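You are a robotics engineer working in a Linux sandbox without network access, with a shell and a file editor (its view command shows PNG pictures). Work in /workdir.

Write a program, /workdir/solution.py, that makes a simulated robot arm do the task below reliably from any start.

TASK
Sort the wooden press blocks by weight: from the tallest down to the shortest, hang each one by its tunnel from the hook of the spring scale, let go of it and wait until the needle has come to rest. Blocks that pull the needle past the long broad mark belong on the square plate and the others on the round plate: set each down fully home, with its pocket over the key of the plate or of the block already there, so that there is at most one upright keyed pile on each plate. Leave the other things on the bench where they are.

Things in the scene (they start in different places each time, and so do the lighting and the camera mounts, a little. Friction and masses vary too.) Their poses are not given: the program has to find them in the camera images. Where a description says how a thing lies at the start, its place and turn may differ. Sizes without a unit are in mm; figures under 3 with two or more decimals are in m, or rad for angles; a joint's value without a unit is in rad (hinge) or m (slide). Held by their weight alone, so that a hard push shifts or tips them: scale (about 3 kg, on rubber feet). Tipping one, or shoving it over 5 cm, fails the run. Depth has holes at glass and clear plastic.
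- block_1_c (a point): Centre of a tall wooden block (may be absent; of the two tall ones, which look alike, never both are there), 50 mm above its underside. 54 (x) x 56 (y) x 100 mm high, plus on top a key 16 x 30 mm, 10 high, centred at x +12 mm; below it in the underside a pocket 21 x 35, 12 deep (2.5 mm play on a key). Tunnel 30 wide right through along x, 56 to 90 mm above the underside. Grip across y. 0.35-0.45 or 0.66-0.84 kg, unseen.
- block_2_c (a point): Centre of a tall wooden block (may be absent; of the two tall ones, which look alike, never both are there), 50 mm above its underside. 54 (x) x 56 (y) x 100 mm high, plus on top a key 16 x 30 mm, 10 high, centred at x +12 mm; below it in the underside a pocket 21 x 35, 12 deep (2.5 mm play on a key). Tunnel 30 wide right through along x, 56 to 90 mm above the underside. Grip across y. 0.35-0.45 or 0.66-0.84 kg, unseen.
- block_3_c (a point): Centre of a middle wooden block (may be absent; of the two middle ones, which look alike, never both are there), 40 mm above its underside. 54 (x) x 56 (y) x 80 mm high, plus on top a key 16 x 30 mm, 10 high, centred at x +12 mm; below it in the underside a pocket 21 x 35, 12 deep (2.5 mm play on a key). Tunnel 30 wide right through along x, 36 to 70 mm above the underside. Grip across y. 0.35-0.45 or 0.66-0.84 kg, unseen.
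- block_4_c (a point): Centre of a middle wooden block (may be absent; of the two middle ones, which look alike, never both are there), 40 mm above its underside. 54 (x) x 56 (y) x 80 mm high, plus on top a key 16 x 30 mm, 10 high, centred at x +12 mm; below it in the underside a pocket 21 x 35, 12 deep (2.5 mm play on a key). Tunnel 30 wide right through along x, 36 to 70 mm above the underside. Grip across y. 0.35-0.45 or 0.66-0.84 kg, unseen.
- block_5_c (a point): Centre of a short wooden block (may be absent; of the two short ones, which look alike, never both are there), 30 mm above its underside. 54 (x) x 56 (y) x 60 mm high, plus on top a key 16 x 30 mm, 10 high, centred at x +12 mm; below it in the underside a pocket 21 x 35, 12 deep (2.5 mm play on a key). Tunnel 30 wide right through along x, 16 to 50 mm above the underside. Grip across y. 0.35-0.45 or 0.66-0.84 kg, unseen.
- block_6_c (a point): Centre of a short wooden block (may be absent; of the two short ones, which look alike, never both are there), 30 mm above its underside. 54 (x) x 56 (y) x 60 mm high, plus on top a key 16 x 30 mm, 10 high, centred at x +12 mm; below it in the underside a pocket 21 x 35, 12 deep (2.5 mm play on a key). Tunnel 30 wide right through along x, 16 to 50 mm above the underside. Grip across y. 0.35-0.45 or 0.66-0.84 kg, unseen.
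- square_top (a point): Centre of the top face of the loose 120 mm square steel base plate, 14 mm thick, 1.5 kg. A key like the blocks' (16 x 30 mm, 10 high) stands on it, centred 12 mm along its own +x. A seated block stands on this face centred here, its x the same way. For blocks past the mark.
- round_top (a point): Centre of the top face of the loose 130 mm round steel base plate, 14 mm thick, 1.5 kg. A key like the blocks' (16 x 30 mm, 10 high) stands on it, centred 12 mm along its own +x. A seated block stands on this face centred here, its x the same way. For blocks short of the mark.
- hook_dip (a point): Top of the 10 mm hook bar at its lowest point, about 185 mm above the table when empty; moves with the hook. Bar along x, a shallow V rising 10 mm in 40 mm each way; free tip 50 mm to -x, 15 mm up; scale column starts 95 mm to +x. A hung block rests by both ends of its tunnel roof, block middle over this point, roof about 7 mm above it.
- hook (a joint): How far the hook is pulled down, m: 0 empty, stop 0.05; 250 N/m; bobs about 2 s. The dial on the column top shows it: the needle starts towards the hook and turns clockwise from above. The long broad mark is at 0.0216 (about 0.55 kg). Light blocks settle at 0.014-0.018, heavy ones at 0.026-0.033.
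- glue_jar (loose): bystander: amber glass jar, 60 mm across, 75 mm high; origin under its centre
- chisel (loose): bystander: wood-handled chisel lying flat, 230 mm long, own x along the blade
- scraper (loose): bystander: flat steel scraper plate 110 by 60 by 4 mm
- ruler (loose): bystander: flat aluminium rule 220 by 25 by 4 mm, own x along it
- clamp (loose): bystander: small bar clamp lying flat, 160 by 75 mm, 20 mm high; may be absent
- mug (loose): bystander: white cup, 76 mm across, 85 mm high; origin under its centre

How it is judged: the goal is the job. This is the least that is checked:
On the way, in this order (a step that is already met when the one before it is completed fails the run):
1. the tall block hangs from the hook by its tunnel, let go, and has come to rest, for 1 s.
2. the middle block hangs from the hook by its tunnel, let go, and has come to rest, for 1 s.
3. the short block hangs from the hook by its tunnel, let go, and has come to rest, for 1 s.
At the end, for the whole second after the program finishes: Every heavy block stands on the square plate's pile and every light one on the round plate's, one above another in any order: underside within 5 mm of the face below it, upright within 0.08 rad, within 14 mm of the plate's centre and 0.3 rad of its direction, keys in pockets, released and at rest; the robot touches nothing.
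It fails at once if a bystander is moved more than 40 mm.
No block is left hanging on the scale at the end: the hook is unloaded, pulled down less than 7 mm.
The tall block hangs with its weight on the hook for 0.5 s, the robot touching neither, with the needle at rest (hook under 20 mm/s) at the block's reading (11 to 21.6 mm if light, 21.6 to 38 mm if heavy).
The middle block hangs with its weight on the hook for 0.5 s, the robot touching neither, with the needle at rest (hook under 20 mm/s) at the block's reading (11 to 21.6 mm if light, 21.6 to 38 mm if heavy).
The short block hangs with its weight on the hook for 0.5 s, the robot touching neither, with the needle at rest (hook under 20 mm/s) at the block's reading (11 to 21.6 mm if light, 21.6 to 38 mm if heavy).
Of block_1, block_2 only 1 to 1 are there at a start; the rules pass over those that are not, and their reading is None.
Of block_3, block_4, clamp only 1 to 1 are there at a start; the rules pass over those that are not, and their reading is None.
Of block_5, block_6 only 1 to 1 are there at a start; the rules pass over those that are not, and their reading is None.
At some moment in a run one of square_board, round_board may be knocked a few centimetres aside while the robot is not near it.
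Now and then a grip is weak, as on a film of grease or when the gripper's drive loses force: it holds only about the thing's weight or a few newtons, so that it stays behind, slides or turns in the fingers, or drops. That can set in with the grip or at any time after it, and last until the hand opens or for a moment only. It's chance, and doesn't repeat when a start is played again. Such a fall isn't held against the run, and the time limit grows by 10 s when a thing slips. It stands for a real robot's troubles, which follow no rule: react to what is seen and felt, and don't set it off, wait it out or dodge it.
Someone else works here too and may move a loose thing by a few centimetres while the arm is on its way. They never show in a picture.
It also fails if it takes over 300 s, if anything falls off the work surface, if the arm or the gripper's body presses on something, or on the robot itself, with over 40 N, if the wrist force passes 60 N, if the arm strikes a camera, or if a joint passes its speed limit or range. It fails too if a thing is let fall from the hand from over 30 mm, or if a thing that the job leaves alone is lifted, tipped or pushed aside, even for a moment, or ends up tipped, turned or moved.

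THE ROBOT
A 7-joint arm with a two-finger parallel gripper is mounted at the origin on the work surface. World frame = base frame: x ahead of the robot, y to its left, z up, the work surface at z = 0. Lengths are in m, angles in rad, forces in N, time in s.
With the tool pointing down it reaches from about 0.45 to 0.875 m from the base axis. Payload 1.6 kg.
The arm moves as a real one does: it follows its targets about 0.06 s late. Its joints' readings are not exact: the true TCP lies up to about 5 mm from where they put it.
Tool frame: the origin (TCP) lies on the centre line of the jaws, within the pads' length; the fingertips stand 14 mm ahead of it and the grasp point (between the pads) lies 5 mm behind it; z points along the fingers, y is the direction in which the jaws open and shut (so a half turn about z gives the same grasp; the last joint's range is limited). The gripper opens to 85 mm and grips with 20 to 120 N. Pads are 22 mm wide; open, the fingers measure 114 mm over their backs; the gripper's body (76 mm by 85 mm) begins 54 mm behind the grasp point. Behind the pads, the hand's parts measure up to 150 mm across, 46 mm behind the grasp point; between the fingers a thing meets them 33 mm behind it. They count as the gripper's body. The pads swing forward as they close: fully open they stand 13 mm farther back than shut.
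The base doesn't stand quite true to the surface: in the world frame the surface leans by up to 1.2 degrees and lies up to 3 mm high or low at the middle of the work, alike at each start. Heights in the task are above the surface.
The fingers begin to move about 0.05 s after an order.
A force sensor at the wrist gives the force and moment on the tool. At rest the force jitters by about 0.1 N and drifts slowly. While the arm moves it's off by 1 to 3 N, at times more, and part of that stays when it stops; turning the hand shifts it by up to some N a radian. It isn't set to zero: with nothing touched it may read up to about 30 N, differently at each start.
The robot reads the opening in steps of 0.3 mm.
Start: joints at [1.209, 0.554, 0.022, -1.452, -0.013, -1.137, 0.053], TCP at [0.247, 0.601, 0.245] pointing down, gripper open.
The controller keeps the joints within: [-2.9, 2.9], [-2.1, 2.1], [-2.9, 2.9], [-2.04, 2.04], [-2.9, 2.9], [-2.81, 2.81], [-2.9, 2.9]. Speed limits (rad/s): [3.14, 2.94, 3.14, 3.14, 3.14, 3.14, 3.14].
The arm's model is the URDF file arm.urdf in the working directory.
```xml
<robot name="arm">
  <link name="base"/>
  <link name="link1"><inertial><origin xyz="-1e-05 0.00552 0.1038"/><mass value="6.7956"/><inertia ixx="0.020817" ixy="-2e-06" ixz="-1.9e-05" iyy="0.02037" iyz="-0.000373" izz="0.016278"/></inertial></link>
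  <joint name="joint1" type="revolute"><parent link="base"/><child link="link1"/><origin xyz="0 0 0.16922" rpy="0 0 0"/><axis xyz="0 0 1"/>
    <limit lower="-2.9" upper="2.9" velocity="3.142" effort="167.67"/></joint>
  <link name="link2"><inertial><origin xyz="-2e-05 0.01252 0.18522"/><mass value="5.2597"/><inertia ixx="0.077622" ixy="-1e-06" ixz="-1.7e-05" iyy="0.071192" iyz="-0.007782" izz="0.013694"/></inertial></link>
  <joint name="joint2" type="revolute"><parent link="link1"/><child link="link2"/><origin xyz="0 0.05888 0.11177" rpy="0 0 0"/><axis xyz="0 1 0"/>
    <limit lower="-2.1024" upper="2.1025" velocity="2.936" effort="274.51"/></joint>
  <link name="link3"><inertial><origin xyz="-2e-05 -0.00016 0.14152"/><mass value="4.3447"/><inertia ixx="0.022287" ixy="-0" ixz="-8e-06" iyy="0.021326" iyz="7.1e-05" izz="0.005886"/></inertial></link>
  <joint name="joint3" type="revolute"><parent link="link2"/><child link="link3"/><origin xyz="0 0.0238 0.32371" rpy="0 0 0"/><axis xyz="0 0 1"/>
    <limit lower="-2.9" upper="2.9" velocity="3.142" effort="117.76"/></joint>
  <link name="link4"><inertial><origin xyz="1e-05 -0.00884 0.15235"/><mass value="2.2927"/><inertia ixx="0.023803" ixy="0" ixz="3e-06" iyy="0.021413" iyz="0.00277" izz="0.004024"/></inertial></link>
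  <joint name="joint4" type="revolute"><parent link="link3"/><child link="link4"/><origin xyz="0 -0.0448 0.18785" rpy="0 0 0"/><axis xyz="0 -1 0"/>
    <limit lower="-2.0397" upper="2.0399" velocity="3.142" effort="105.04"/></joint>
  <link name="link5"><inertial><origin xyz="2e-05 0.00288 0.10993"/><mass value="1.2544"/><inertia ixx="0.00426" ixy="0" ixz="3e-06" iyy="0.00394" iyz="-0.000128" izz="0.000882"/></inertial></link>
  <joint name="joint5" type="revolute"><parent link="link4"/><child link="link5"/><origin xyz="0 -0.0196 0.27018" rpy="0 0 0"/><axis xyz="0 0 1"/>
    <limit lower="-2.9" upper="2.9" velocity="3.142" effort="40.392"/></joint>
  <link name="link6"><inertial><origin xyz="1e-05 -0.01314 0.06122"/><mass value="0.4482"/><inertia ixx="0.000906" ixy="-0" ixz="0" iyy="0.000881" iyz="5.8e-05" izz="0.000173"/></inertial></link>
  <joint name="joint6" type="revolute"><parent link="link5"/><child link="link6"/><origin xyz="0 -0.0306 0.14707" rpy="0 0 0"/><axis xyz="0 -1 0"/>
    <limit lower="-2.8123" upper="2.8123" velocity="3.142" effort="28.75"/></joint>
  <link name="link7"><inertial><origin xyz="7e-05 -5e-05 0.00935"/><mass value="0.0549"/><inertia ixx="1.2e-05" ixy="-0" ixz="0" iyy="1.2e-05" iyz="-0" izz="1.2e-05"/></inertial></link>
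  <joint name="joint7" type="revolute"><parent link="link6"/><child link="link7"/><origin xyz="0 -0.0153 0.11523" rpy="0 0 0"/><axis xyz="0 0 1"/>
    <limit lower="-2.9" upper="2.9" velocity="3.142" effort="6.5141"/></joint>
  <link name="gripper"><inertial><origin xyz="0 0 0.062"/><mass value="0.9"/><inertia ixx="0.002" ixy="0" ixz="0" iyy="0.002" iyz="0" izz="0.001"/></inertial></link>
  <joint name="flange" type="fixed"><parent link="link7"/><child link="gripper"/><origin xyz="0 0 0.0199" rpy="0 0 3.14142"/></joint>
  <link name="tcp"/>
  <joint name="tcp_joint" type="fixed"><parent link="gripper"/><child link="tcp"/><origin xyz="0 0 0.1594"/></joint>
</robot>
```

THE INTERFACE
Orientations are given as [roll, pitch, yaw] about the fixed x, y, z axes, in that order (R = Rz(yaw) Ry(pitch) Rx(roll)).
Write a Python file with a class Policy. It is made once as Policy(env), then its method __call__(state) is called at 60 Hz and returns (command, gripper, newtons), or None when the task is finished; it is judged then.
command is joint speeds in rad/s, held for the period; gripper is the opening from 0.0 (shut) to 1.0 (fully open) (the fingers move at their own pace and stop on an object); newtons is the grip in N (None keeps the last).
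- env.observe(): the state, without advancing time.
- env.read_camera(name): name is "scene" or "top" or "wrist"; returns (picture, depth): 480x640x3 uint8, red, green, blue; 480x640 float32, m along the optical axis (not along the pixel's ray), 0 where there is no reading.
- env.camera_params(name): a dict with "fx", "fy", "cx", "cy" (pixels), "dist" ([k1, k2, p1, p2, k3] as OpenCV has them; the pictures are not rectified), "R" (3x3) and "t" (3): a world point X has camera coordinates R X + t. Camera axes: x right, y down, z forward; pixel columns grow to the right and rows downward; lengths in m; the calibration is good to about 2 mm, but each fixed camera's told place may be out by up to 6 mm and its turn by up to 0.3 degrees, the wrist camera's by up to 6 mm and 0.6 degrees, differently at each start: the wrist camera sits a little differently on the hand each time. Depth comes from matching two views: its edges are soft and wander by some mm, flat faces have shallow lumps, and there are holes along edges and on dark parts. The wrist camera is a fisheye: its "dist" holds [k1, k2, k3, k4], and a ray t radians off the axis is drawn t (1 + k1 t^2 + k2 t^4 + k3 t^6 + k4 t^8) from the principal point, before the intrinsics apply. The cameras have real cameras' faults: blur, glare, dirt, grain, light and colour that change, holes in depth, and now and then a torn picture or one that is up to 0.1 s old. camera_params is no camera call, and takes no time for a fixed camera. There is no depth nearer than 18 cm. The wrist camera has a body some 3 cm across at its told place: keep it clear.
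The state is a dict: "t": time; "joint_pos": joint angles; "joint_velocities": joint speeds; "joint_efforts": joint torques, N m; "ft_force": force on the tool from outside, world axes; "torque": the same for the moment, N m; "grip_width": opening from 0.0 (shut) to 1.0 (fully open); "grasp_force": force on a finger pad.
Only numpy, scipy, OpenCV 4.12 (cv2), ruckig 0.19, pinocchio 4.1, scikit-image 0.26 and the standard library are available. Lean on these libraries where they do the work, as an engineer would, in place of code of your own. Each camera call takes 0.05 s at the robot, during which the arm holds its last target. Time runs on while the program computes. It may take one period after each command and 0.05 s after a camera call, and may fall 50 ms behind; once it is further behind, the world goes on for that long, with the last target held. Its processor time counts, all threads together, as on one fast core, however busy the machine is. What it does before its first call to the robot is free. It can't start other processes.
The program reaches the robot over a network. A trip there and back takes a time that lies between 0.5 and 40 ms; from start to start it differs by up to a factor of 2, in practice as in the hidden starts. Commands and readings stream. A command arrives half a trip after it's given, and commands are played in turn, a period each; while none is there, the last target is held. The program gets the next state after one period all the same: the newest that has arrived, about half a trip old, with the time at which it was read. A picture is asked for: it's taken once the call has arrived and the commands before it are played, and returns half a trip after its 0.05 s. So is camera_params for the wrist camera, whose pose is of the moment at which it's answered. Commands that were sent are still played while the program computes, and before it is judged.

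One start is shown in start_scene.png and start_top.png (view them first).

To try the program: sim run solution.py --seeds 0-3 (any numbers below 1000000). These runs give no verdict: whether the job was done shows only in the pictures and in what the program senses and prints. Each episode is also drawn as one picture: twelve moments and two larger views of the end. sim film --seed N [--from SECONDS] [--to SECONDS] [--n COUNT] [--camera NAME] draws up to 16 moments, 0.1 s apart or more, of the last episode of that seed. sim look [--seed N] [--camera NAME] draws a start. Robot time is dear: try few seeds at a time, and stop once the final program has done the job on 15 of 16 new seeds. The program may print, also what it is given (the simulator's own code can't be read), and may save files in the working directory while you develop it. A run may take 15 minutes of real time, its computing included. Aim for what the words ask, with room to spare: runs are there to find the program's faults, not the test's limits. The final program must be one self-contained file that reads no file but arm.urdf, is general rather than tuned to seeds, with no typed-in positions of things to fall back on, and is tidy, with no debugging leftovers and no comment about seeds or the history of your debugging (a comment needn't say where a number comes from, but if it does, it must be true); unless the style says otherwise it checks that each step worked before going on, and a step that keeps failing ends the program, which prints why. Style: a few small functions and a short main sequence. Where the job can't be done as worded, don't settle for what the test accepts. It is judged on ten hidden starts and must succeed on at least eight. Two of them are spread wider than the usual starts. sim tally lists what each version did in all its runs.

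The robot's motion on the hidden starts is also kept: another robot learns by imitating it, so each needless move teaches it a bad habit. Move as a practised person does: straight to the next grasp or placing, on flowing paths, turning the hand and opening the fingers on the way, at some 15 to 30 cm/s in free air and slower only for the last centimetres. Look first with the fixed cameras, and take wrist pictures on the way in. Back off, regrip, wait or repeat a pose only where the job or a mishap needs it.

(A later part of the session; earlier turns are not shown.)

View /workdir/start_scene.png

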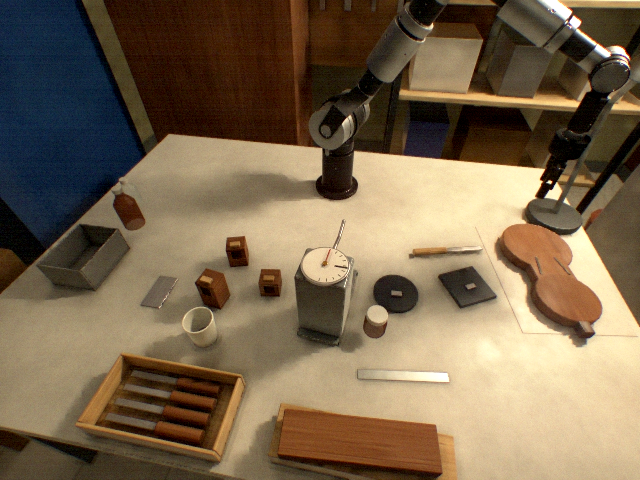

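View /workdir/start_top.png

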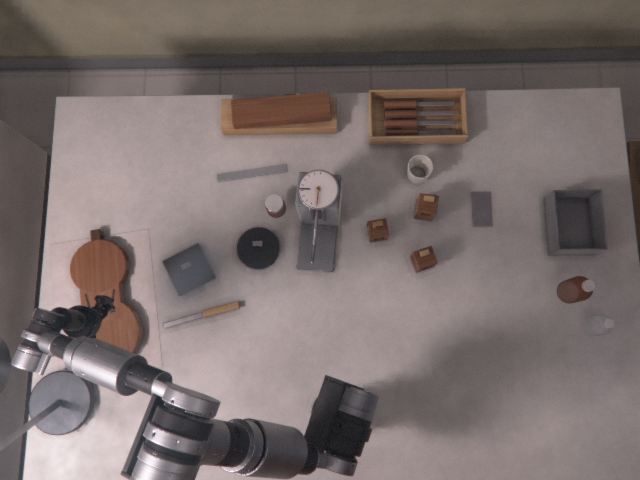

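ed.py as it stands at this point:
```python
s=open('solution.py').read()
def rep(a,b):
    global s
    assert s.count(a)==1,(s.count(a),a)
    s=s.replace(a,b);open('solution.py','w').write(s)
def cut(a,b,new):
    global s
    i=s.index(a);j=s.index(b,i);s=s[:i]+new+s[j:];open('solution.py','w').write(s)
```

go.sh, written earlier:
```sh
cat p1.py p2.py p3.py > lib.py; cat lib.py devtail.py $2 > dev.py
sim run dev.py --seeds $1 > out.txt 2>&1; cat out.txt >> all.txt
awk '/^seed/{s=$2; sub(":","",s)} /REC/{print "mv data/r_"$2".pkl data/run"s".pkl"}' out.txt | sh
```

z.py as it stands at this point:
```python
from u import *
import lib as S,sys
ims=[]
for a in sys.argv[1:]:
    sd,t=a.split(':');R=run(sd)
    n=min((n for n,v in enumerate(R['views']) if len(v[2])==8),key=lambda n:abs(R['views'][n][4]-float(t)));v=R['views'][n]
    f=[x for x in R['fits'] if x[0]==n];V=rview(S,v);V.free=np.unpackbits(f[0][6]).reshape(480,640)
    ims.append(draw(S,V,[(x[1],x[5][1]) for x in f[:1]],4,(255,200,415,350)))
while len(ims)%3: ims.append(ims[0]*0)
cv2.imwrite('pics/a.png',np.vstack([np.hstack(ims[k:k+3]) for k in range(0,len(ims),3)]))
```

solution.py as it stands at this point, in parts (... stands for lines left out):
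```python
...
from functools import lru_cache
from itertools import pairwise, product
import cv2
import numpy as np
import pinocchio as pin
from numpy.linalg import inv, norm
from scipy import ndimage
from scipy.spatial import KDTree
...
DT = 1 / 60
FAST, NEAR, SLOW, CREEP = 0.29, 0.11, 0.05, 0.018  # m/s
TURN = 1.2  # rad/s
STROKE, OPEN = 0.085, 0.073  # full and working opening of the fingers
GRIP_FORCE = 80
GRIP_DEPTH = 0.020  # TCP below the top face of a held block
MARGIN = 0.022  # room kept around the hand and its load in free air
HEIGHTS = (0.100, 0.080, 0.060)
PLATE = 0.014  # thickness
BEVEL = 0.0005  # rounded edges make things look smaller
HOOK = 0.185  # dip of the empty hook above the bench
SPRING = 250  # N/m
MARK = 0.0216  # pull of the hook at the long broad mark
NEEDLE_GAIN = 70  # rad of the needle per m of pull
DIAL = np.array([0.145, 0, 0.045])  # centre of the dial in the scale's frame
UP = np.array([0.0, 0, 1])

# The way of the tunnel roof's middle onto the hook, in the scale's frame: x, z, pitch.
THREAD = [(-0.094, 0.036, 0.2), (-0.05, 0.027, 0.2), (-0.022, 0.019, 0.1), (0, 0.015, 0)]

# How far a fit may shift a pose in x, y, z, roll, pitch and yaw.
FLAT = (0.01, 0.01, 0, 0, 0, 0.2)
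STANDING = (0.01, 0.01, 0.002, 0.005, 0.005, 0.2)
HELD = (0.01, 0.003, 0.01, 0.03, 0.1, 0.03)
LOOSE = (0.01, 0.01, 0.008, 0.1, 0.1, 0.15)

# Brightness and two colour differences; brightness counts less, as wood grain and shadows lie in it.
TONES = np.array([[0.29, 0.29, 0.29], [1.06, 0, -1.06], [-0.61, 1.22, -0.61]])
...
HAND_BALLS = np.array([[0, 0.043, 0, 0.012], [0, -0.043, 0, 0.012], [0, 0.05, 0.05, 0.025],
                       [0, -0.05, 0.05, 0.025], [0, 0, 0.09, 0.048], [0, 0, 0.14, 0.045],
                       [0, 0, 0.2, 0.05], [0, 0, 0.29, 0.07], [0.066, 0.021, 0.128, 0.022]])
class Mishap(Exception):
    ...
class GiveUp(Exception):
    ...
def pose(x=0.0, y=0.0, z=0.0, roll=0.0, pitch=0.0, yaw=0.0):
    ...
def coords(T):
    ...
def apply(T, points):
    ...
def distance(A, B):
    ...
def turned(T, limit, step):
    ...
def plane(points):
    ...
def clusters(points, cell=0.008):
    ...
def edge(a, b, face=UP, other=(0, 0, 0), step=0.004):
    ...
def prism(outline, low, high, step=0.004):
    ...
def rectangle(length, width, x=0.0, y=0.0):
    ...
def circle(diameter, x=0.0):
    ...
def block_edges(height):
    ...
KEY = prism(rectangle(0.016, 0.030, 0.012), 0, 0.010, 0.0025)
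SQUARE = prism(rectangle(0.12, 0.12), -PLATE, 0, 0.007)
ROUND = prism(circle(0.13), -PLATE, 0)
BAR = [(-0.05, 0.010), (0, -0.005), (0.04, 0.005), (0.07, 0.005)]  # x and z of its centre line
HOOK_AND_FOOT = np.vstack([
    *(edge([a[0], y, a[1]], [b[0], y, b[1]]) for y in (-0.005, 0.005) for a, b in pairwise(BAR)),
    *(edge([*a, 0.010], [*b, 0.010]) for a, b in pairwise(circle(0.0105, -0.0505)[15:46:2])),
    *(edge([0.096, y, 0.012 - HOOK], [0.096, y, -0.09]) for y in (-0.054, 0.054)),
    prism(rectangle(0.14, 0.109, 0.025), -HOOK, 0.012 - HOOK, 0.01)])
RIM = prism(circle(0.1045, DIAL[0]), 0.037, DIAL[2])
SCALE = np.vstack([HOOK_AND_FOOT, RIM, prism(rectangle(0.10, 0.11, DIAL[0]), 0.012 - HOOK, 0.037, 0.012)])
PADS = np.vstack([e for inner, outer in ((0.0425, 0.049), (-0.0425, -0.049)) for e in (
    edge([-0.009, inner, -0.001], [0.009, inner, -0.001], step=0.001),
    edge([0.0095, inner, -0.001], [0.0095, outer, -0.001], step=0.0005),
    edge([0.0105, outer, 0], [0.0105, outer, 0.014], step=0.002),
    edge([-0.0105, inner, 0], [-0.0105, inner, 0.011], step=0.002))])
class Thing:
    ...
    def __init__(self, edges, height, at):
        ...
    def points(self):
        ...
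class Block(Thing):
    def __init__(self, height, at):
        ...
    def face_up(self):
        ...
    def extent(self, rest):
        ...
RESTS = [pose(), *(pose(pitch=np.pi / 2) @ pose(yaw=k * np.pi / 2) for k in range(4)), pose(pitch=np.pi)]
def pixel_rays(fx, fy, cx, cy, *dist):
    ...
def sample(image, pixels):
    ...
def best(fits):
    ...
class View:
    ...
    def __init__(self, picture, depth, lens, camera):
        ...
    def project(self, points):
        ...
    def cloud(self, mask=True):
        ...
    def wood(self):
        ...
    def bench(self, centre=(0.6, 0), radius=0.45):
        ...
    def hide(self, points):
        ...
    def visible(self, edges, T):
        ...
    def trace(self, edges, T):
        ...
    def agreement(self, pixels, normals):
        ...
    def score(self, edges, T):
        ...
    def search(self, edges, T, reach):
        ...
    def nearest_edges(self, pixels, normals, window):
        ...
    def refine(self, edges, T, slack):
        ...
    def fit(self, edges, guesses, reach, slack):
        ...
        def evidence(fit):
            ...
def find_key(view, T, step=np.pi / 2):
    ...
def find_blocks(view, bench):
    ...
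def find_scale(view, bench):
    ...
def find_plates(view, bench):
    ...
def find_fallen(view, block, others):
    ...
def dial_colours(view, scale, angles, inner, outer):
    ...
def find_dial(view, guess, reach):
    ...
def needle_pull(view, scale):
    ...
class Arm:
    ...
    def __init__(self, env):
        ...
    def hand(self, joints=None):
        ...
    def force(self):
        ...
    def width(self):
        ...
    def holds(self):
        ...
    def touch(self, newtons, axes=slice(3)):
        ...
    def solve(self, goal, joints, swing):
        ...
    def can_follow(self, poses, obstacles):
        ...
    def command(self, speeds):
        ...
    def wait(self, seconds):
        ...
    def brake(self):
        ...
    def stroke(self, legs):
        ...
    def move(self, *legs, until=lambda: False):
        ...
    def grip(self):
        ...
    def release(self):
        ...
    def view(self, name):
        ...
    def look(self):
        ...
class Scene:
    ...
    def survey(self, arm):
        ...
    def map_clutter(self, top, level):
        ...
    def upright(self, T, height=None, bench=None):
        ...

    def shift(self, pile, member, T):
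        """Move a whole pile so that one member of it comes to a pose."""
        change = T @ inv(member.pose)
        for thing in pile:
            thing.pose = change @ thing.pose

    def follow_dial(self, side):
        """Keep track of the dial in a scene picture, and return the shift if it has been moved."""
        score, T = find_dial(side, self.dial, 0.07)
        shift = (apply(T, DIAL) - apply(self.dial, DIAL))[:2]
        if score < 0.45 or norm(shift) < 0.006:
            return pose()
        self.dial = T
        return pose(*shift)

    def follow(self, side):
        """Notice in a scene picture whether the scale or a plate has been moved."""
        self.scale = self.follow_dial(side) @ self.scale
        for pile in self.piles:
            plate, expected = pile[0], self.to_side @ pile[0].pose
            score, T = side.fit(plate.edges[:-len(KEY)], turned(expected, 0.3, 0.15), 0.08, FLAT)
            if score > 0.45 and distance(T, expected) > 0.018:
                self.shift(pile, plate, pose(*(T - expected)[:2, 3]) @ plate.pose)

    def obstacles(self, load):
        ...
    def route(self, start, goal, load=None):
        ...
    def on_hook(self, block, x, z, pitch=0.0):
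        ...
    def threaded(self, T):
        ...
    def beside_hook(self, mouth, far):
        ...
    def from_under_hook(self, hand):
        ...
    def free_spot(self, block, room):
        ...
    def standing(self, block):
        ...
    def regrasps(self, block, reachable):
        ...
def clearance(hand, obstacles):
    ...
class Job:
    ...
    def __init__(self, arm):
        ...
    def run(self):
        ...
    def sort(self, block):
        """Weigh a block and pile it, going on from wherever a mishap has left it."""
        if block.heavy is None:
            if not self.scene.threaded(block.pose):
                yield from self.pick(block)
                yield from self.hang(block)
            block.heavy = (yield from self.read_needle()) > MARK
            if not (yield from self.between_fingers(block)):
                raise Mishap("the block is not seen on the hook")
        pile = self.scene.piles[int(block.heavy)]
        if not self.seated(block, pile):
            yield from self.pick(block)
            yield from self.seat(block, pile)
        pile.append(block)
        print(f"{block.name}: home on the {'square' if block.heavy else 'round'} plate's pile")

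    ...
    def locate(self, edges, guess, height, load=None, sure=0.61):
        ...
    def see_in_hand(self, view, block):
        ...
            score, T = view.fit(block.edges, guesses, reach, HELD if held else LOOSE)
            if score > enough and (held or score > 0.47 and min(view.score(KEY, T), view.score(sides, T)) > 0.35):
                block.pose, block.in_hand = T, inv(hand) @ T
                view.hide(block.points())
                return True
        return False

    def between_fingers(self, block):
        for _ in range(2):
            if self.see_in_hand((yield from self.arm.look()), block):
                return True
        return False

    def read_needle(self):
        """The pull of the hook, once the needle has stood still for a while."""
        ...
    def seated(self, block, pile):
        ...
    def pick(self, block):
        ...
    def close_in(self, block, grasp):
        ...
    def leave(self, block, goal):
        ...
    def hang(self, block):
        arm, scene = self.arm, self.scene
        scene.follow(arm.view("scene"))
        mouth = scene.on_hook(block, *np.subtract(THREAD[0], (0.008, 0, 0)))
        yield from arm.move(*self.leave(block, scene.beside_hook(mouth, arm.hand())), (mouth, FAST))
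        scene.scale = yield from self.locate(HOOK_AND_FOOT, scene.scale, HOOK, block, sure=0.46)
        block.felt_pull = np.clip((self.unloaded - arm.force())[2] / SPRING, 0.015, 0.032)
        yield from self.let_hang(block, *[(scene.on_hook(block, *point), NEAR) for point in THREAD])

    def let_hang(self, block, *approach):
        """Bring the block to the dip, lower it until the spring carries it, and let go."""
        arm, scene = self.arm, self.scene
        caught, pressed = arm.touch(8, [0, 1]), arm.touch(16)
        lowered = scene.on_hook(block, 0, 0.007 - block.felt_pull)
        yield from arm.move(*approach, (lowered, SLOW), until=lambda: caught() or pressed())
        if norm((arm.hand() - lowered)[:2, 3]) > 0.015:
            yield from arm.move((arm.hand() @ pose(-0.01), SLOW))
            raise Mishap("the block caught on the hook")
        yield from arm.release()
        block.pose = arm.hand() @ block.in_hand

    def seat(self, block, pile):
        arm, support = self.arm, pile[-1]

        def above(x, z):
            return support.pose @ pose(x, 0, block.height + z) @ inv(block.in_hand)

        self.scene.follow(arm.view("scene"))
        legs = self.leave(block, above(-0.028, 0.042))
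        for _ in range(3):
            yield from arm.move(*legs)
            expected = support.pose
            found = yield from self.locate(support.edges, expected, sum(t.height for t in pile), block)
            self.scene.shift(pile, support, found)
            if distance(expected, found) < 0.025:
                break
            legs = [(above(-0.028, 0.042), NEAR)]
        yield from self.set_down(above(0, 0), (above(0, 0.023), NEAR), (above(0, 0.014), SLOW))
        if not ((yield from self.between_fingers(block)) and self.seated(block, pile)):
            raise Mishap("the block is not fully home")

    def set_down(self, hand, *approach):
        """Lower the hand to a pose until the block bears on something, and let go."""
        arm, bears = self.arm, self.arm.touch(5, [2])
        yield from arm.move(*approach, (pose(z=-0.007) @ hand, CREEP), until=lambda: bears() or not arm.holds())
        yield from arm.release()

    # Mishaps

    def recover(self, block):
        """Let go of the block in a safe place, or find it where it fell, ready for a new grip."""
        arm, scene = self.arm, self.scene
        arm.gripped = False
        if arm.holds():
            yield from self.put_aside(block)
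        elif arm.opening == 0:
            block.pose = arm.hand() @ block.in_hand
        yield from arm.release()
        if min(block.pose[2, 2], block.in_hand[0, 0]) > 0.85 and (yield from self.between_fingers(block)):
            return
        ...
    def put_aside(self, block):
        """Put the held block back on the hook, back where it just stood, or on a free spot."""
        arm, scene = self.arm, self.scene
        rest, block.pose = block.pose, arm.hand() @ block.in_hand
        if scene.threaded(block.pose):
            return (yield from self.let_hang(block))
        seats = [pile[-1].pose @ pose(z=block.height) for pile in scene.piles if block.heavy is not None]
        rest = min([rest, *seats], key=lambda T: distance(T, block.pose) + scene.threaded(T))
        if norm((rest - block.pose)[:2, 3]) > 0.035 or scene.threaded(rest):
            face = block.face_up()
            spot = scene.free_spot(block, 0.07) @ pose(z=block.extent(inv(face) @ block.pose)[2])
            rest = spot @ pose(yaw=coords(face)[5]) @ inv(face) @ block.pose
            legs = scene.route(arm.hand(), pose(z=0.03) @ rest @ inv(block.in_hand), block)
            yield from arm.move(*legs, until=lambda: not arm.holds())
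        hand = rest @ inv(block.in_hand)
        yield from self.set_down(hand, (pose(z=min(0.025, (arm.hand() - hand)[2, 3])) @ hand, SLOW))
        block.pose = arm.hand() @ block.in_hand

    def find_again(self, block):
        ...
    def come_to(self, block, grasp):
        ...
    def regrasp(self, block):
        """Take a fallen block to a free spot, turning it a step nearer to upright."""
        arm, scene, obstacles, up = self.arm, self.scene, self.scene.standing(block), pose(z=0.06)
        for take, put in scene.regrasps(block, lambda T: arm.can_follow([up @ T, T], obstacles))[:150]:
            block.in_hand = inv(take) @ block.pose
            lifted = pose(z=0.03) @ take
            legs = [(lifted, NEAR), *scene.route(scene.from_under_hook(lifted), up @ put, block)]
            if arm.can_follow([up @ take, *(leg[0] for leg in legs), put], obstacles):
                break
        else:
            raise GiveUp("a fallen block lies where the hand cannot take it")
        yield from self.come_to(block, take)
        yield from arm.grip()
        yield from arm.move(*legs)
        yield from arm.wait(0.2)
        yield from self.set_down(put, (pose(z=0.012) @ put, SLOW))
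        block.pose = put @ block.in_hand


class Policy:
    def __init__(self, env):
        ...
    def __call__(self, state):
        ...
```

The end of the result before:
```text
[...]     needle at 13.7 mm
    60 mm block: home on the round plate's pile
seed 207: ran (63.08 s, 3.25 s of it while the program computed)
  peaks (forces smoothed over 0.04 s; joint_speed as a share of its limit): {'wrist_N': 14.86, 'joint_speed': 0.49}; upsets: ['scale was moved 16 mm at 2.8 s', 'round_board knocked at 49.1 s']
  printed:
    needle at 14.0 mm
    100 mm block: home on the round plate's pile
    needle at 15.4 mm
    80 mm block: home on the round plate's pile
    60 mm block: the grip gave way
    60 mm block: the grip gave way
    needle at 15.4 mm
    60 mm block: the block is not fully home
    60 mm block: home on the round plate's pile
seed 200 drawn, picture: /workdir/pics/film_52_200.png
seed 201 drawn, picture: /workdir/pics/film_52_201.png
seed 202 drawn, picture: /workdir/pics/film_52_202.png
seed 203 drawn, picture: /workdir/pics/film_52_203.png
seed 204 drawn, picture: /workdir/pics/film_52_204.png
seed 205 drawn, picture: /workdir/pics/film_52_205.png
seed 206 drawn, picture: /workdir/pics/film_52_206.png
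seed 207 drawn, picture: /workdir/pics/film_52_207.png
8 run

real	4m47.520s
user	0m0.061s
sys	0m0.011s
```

```bash
cd /workdir; cat > ends.py <<'E'
import cv2,glob,sys,os,numpy as np
I=[]
for s in sys.argv[1:]:
    im=cv2.imread(max(glob.glob(f'pics/film_*_{s}.png'),key=os.path.getmtime));a=np.hstack([cv2.resize(im[510:640,980:1180],(540,350),interpolation=cv2.INTER_CUBIC),im[720:1070,100:510]]);cv2.putText(a,s,(5,25),0,.8,(0,0,255),2);I.append(a)
cv2.imwrite('pics/a.png',np.vstack([np.hstack(I[k:k+2]) for k in range(0,len(I),2)]))
E
python3 ends.py 200 201 202 203 204 205 206 207; sim film --seed 207 --from 49 --to 61 --n 12 --camera wrist; sh go.sh 203,207; cut -c1-150 out.txt | grep -v 'fit flat'
```

View /workdir/pics/a.png

```text
picture: /workdir/pics/part_4_207.png
seed 203: ran (38.42 s, 1.09 s of it while the program computed)
  peaks (forces smoothed over 0.04 s; joint_speed as a share of its limit): {'wrist_N': 13.53, 'joint_speed': 0.44}; upsets: ['scale was moved 23 mm a
  printed:
    REC 731836
    4.86 fit stand 5 0.8085 [-0.0015 -0.014  -0.0016 -0.0028 -0.0005 -0.0364]
    8.32 fit held 24 0.9043 [-0.0013 -0.0004  0.0187  0.0003 -0.0049  0.0012]
    8.32 fit stand 5 0.713 [ 0.0008 -0.0089 -0.0013  0.0013  0.0018 -0.0019]
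    needle at 14.0 mm
    12.14 fit loose 24 0.6083 [-0.0063 -0.0035  0.0144  0.0644 -0.142  -0.0096]
    12.14 fit loose 240 0.6646 [-0.0058 -0.0031  0.0147  0.0987 -0.1731 -0.0355]
    16.91 fit held 24 0.8819 [ 0.0017  0.      0.02    0.0133 -0.0039  0.0166]
    16.91 fit stand 5 0.296 [-0.0152 -0.0226  0.0003  0.      0.     -0.0198]
    16.91 fit stand 13 0.5607 [-0.0321 -0.0242  0.0003 -0.0015 -0.0006 -0.08  ]
    17.86 fit held 24 0.8273 [ 0.0011  0.0001  0.0194  0.015  -0.0092  0.0107]
    17.86 fit stand 5 0.907 [ 0.0009 -0.0005 -0.0012 -0.0021 -0.0013 -0.1922]
    19.73 fit loose 24 0.8801 [ 0.0003 -0.0005  0.0192  0.0108 -0.0168  0.0296]
    19.73 SEAT [ 0.0003 -0.0006 -0.001  -0.0024 -0.0085  0.0188]
    100 mm block: home on the round plate's pile
    23.23 fit stand 5 0.7762 [ 0.0034 -0.0144 -0.0015 -0.003   0.0001 -0.0129]
    26.51 fit held 24 0.8656 [-0.0011 -0.0004  0.0195  0.0028 -0.003   0.0016]
    26.51 fit stand 5 0.6457 [-0.0272  0.0172 -0.     -0.0062 -0.0006 -0.0721]
    needle at 12.9 mm
    30.38 fit loose 24 0.7276 [-0.0006 -0.0004  0.0155 -0.0106  0.0282  0.001 ]
    34.36 fit held 24 0.8223 [-0.0004 -0.0003  0.0159 -0.0014  0.0306 -0.0002]
    34.36 fit stand 5 0.8184 [ 0.0002  0.0006 -0.0001 -0.0018 -0.0023  0.0003]
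    36.31 fit loose 24 0.8152 [-0.0006 -0.0004  0.0159 -0.0001  0.0226 -0.0005]
    36.31 SEAT [ 0.0007  0.0002 -0.0027  0.0029 -0.009  -0.0007]
    60 mm block: home on the round plate's pile
seed 207: ran (48.72 s, 1.96 s of it while the program computed)
  peaks (forces smoothed over 0.04 s; joint_speed as a share of its limit): {'wrist_N': 16.41, 'joint_speed': 0.49}; upsets: ['scale was moved 16 mm a
  printed:
    REC 048800
    3.96 fit stand 5 0.6471 [ 0.0079 -0.0009 -0.0011 -0.003   0.0007 -0.0103]
    7.21 fit held 24 0.8688 [-0.0004 -0.0001  0.0197  0.0004 -0.003  -0.0063]
    7.21 fit stand 5 0.6012 [ 0.0092  0.0005 -0.0007  0.0004  0.0019 -0.0191]
    needle at 14.0 mm
    10.96 fit loose 24 0.7556 [-0.0005  0.0003  0.0178  0.0025 -0.0039 -0.0049]
    13.71 fit held 24 0.7213 [-0.0007 -0.0003  0.0171  0.0051 -0.0113 -0.0005]
    13.71 fit stand 5 0.8627 [ 0.0115  0.0008 -0.0014  0.0026 -0.0003  0.1259]
    15.61 fit loose 24 0.7125 [-0.0021 -0.0004  0.0175  0.0028 -0.0243  0.0101]
    15.61 SEAT [ 0.0001 -0.0002  0.0002 -0.0024 -0.0139  0.0111]
    100 mm block: home on the round plate's pile
    18.07 fit stand 5 0.7067 [ 0.0069 -0.0052 -0.0004  0.0011 -0.0011 -0.0489]
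    21.38 fit held 24 0.8163 [-0.0008 -0.0002  0.0192 -0.0009  0.0016 -0.0061]
    21.38 fit stand 5 0.6215 [-0.0002  0.0001 -0.0006  0.0013  0.0017  0.0002]
    needle at 15.4 mm
    25.13 fit loose 24 0.6628 [-0.0009  0.0004  0.0163 -0.0101  0.0031 -0.0036]
    25.13 fit loose 240 0.6643 [-0.0009  0.0004  0.0165 -0.0102  0.0036 -0.004 ]
    28.19 fit held 24 0.7326 [-0.0008 -0.      0.0159 -0.0072  0.0035 -0.0056]
    28.19 fit stand 5 0.7675 [ 0.0005  0.0009  0.0004 -0.0002 -0.0006  0.0215]
    30.12 fit loose 24 0.6738 [-0.0012  0.0002  0.0158 -0.0055 -0.0116 -0.0067]
    30.12 fit loose 240 0.678 [-0.0012  0.0002  0.0158 -0.0058 -0.01   -0.0059]
    30.12 SEAT [ 0.0012 -0.     -0.0021  0.0011 -0.0153 -0.0009]
    80 mm block: home on the round plate's pile
    33.49 fit stand 5 0.7524 [ 0.0042 -0.0033 -0.0012 -0.0021  0.0004 -0.006 ]
    37.66 fit held 24 0.7999 [-0.0001 -0.0001  0.0205  0.0019 -0.0006 -0.0063]
    37.66 fit stand 5 0.5933 [ 0.0001 -0.0001 -0.0007 -0.0028  0.0016 -0.0023]
    needle at 15.4 mm
    41.37 fit loose 24 0.6189 [-0.0001  0.0003  0.0196 -0.002   0.0017 -0.0034]
    41.37 fit loose 240 0.6189 [-0.0001  0.0003  0.0196 -0.002   0.0017 -0.0034]
    44.28 fit held 24 0.6722 [-0.     -0.0001  0.0193  0.0001  0.0014 -0.0055]
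    44.28 fit held 240 0.6728 [ 0.     -0.0001  0.0194  0.      0.0019 -0.0058]
    44.28 fit stand 5 0.7335 [ 0.0003  0.0007  0.0004 -0.0014 -0.0006  0.0114]
    46.27 fit loose 24 0.654 [-0.0001 -0.      0.0195  0.0032 -0.003  -0.0097]
    46.27 fit loose 240 0.6593 [-0.0002  0.      0.0191  0.0056 -0.0098 -0.0124]
    46.27 SEAT [ 0.0008  0.0001 -0.002   0.0055 -0.0132 -0.0074]
    60 mm block: home on the round plate's pile
seed 203 drawn, picture: /workdir/pics/film_54_203.png
seed 207 drawn, picture: /workdir/pics/film_54_207.png
2 run
```

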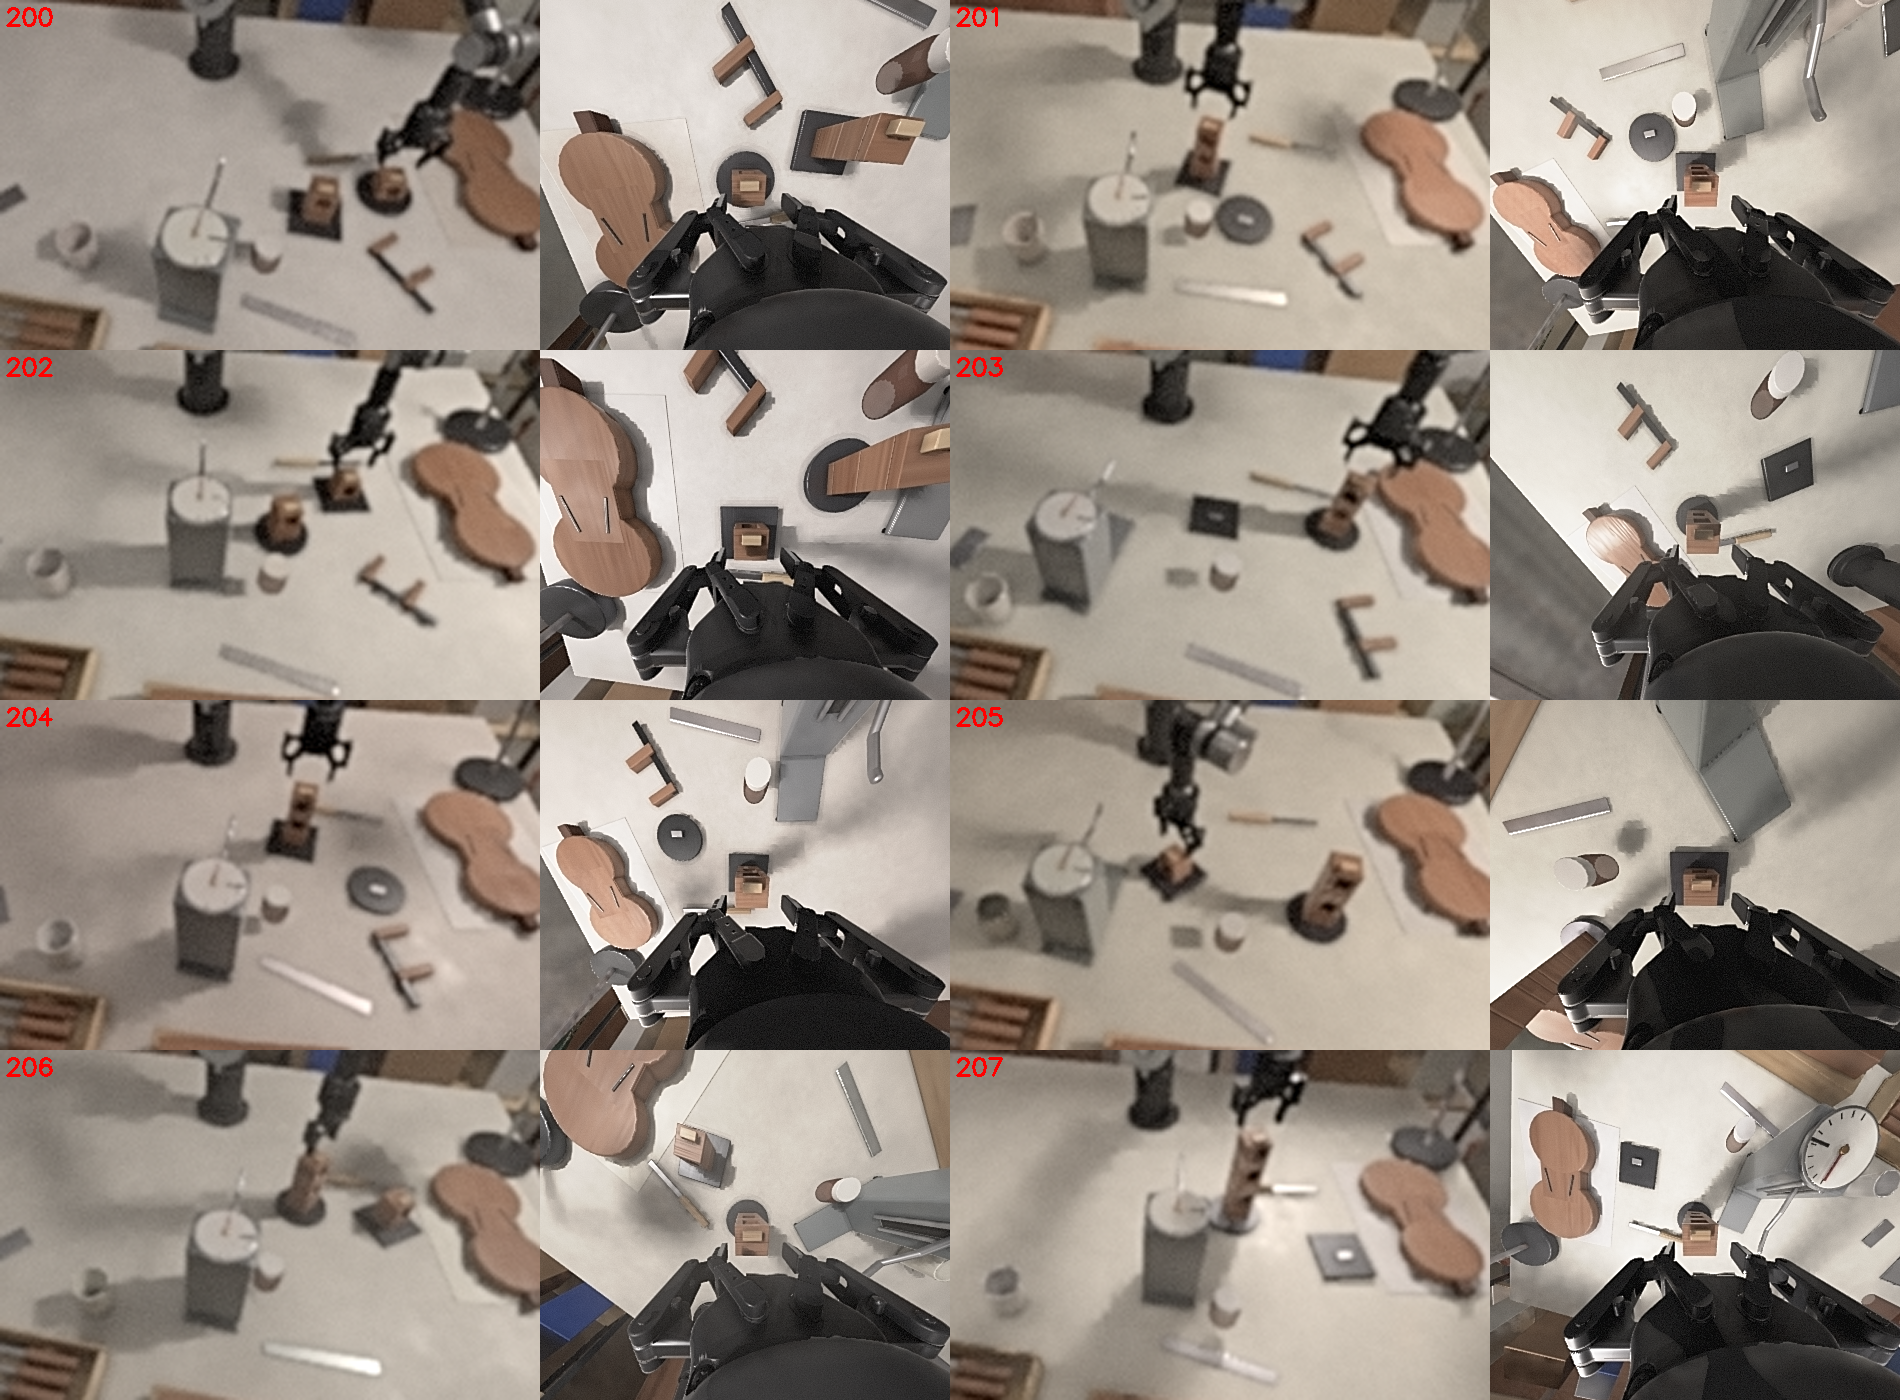

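```bash
cd /workdir; python3 - <<'E'
from ed import *
cut("    def follow_dial","        for pile in self.piles:\n            plate",'''    def follow_dial(self, side):
        """Notice in a scene picture whether the scale has been moved."""
        score, T = find_dial(side, self.dial, 0.07)
        shift = (apply(T, DIAL) - apply(self.dial, DIAL))[:2]
        if score > 0.45 and (norm(shift) > 0.006 or abs(coords(inv(self.dial) @ T)[5]) > 0.09):
            self.dial, self.scale = T, pose(*shift) @ self.scale

    def follow(self, side):
        """Notice in a scene picture whether the scale or a plate has been moved."""
        self.follow_dial(side)
''')
rep('''        scene.scale = yield from self.locate(HOOK''','''        scene.follow_dial(arm.view("scene"))
        scene.scale = yield from self.locate(HOOK''')
rep('''for point in THREAD])

    def let_hang''','''for point in THREAD])
        if not (yield from self.between_fingers(block)):
            raise Mishap("the block is not seen on the hook")
        if abs(apply(block.in_hand, np.outer([0, -0.025], UP))[:, 1]).max() > 0.004:  # it may brush a finger
            yield from arm.move((block.pose @ pose(z=0.004 - GRIP_DEPTH), SLOW))

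    def let_hang''')
rep('''            if not (yield from self.between_fingers(block)):
                raise Mishap("the block is not seen on the hook")
        pile''','''            yield from self.between_fingers(block)
        pile''')
rep('''    def between_fingers(self, block):
''','''    def between_fingers(self, block):
        """Look for the released block between the open fingers and update its pose."""
''')
E
```

View /workdir/pics/part_4_207.png

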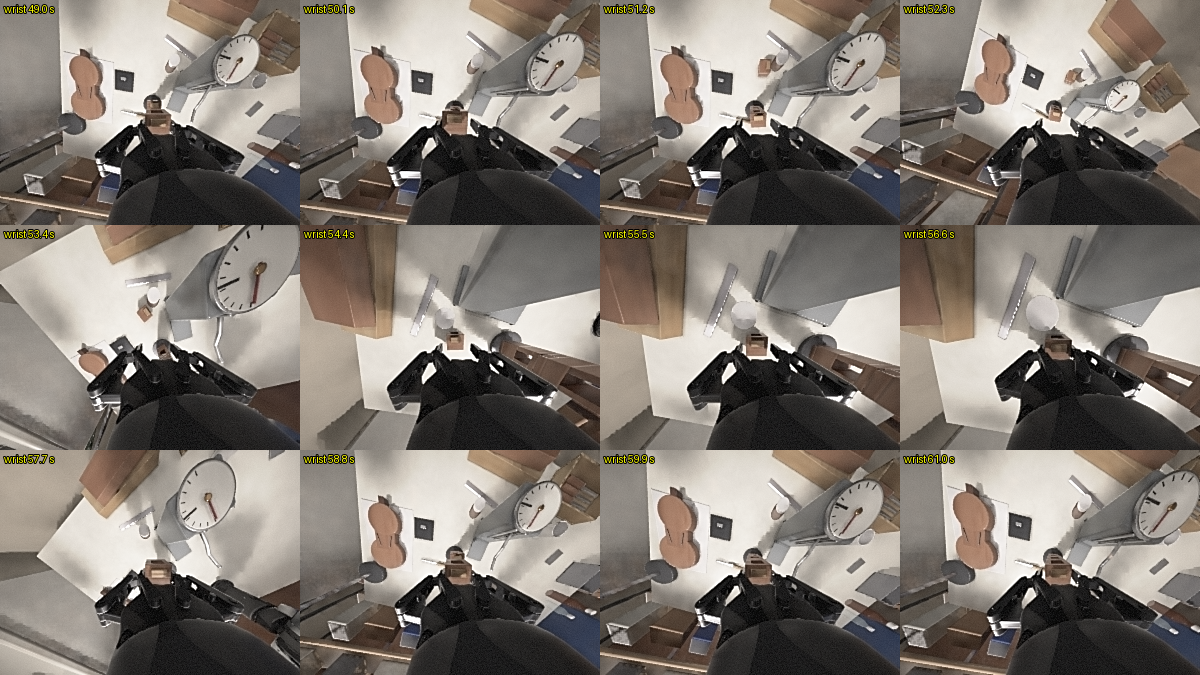

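```bash
cd /workdir; python3 - <<'E'
from ed import *
cut("    def seat(","    # Mishaps",'''    def seat(self, block, pile):
        """Set the held block on a pile. The fingers open only once it bears at the right depth."""
        arm, support = self.arm, pile[-1]

        def above(x, z):
            return support.pose @ pose(x, 0, block.height + z) @ inv(block.in_hand)

        self.scene.follow(arm.view("scene"))
        legs = self.leave(block, above(*HOVER))
        for _ in range(5):
            yield from arm.move(*legs)
            expected = support.pose
            found = yield from self.locate(support.edges, expected, sum(t.height for t in pile), block)
            self.scene.shift(pile, support, found)
            legs = [(above(*HOVER), NEAR)]
            if distance(expected, found) < 0.025:
                bears = yield from self.lower(above(0, 0), (above(0, 0.023), NEAR), (above(0, 0.014), SLOW))
                if bears and (arm.hand() - above(0, 0))[2, 3] < 0.005:
                    break
                print(f"{block.name}: the pocket missed the key")
                legs.insert(0, (above(0, 0.025), SLOW))
        else:
            raise Mishap("the block does not go onto the key")
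        yield from arm.release()
        if not ((yield from self.between_fingers(block)) and self.seated(block, pile)):
            raise Mishap("the block is not fully home")

    def lower(self, hand, *approach):
        """Lower the hand to a pose and a little beyond; tell whether the block came to bear on something."""
        arm, bears = self.arm, self.arm.touch(5, [2])
        beyond = pose(z=-0.008) @ hand
        return (yield from arm.move(*approach, (beyond, CREEP), until=lambda: bears() or not arm.holds()))

''')
rep('''        yield from self.set_down(hand, (pose(z=min(0.025, (arm.hand() - hand)[2, 3])) @ hand, SLOW))
''','''        yield from self.lower(hand, (pose(z=min(0.025, (arm.hand() - hand)[2, 3])) @ hand, SLOW))
        yield from arm.release()
''')
rep('''        yield from self.set_down(put, (pose(z=0.012) @ put, SLOW))
''','''        yield from self.lower(put, (pose(z=0.012) @ put, SLOW))
        yield from arm.release()
''')
rep("\n# How far a fit","HOVER = (-0.028, 0.042)  # x and z of a held block from its seat, such that the camera sees the key\n\n# How far a fit")
rep('''        seats = [pile[-1].pose @ pose(z=block.height) for pile in scene.piles if block.heavy is not None]
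        rest = min([rest, *seats], key=lambda T: distance(T, block.pose) + scene.threaded(T))
''','''        for pile in scene.piles:
            seat = pile[-1].pose @ pose(z=block.height)
            if norm((seat - block.pose)[:2, 3]) < 0.02 and distance(seat, block.pose) < 0.04:
                rest = seat
''')
rep("back on the hook, back where it just stood, or on a free spot.","on the hook, on the place it is just above, or on a free spot.")
E
time sim run solution.py --seeds 300-307 | tee f2.txt | grep -v drawn; python3 ends.py 300 301 302 303 304 305 306 307
```

View /workdir/pics/a.png

```text
seed 300: ran (48.26 s, 0.44 s of it while the program computed)
  peaks (forces smoothed over 0.04 s; joint_speed as a share of its limit): {'wrist_N': 17.74, 'joint_speed': 0.53}; upsets: ['scale was moved 15 mm at 3.2 s']
  printed:
    needle at 14.0 mm
    100 mm block: the grip gave way
    100 mm block: home on the round plate's pile
    80 mm block: the grip gave way
    needle at 13.4 mm
    80 mm block: home on the round plate's pile
    needle at 15.7 mm
    60 mm block: home on the round plate's pile
seed 301: ran (34.33 s, 0.64 s of it while the program computed)
  peaks (forces smoothed over 0.04 s; joint_speed as a share of its limit): {'wrist_N': 14.31, 'joint_speed': 0.33}; upsets: ['scale was moved 23 mm at 2.6 s']
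  printed:
    needle at 13.1 mm
    100 mm block: home on the round plate's pile
    needle at 14.9 mm
    60 mm block: home on the round plate's pile
seed 302: ran (35.63 s, 1.98 s of it while the program computed)
  peaks (forces smoothed over 0.04 s; joint_speed as a share of its limit): {'wrist_N': 12.83, 'joint_speed': 0.32}; upsets: ['block_1 was moved 35 mm at 3.7 s']
  printed:
    needle at 32.3 mm
    100 mm block: home on the square plate's pile
    needle at 15.4 mm
    60 mm block: home on the round plate's pile
seed 303: ran (51.02 s, 0.8 s of it while the program computed)
  peaks (forces smoothed over 0.04 s; joint_speed as a share of its limit): {'wrist_N': 13.25, 'joint_speed': 0.41}
  printed:
    needle at 26.6 mm
    100 mm block: home on the square plate's pile
    needle at 15.1 mm
    80 mm block: home on the round plate's pile
    needle at 13.7 mm
    60 mm block: home on the round plate's pile
seed 304: ran (54.15 s, 0.54 s of it while the program computed)
  peaks (forces smoothed over 0.04 s; joint_speed as a share of its limit): {'wrist_N': 12.23, 'joint_speed': 0.4}
  printed:
    needle at 12.9 mm
    100 mm block: home on the round plate's pile
    needle at 26.6 mm
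    80 mm block: home on the square plate's pile
    needle at 31.4 mm
    60 mm block: home on the square plate's pile
seed 305: ran (37.88 s, 1.0 s of it while the program computed)
  peaks (forces smoothed over 0.04 s; joint_speed as a share of its limit): {'wrist_N': 9.81, 'joint_speed': 0.32}; upsets: ['block_1 was moved 32 mm at 3.6 s', 'square_board knocked at 19.4 s']
  printed:
    needle at 26.0 mm
    100 mm block: home on the square plate's pile
    needle at 31.7 mm
    60 mm block: home on the square plate's pile
seed 306: ran (54.08 s, 2.63 s of it while the program computed)
  peaks (forces smoothed over 0.04 s; joint_speed as a share of its limit): {'wrist_N': 11.76, 'joint_speed': 0.47}; upsets: ['scale was moved 31 mm at 8.0 s']
  printed:
    needle at 15.7 mm
    100 mm block: home on the round plate's pile
    needle at 14.6 mm
    80 mm block: home on the round plate's pile
    needle at 27.7 mm
    60 mm block: the grip gave way
    60 mm block: home on the square plate's pile
seed 307: ran (50.52 s, 3.37 s of it while the program computed)
  peaks (forces smoothed over 0.04 s; joint_speed as a share of its limit): {'wrist_N': 12.76, 'joint_speed': 0.52}
  printed:
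    needle at 15.1 mm
    100 mm block: home on the round plate's pile
    needle at 14.9 mm
    80 mm block: home on the round plate's pile
    needle at 25.4 mm
    60 mm block: home on the square plate's pile
8 run

real	5m14.719s
user	0m0.044s
sys	0m0.012s
```

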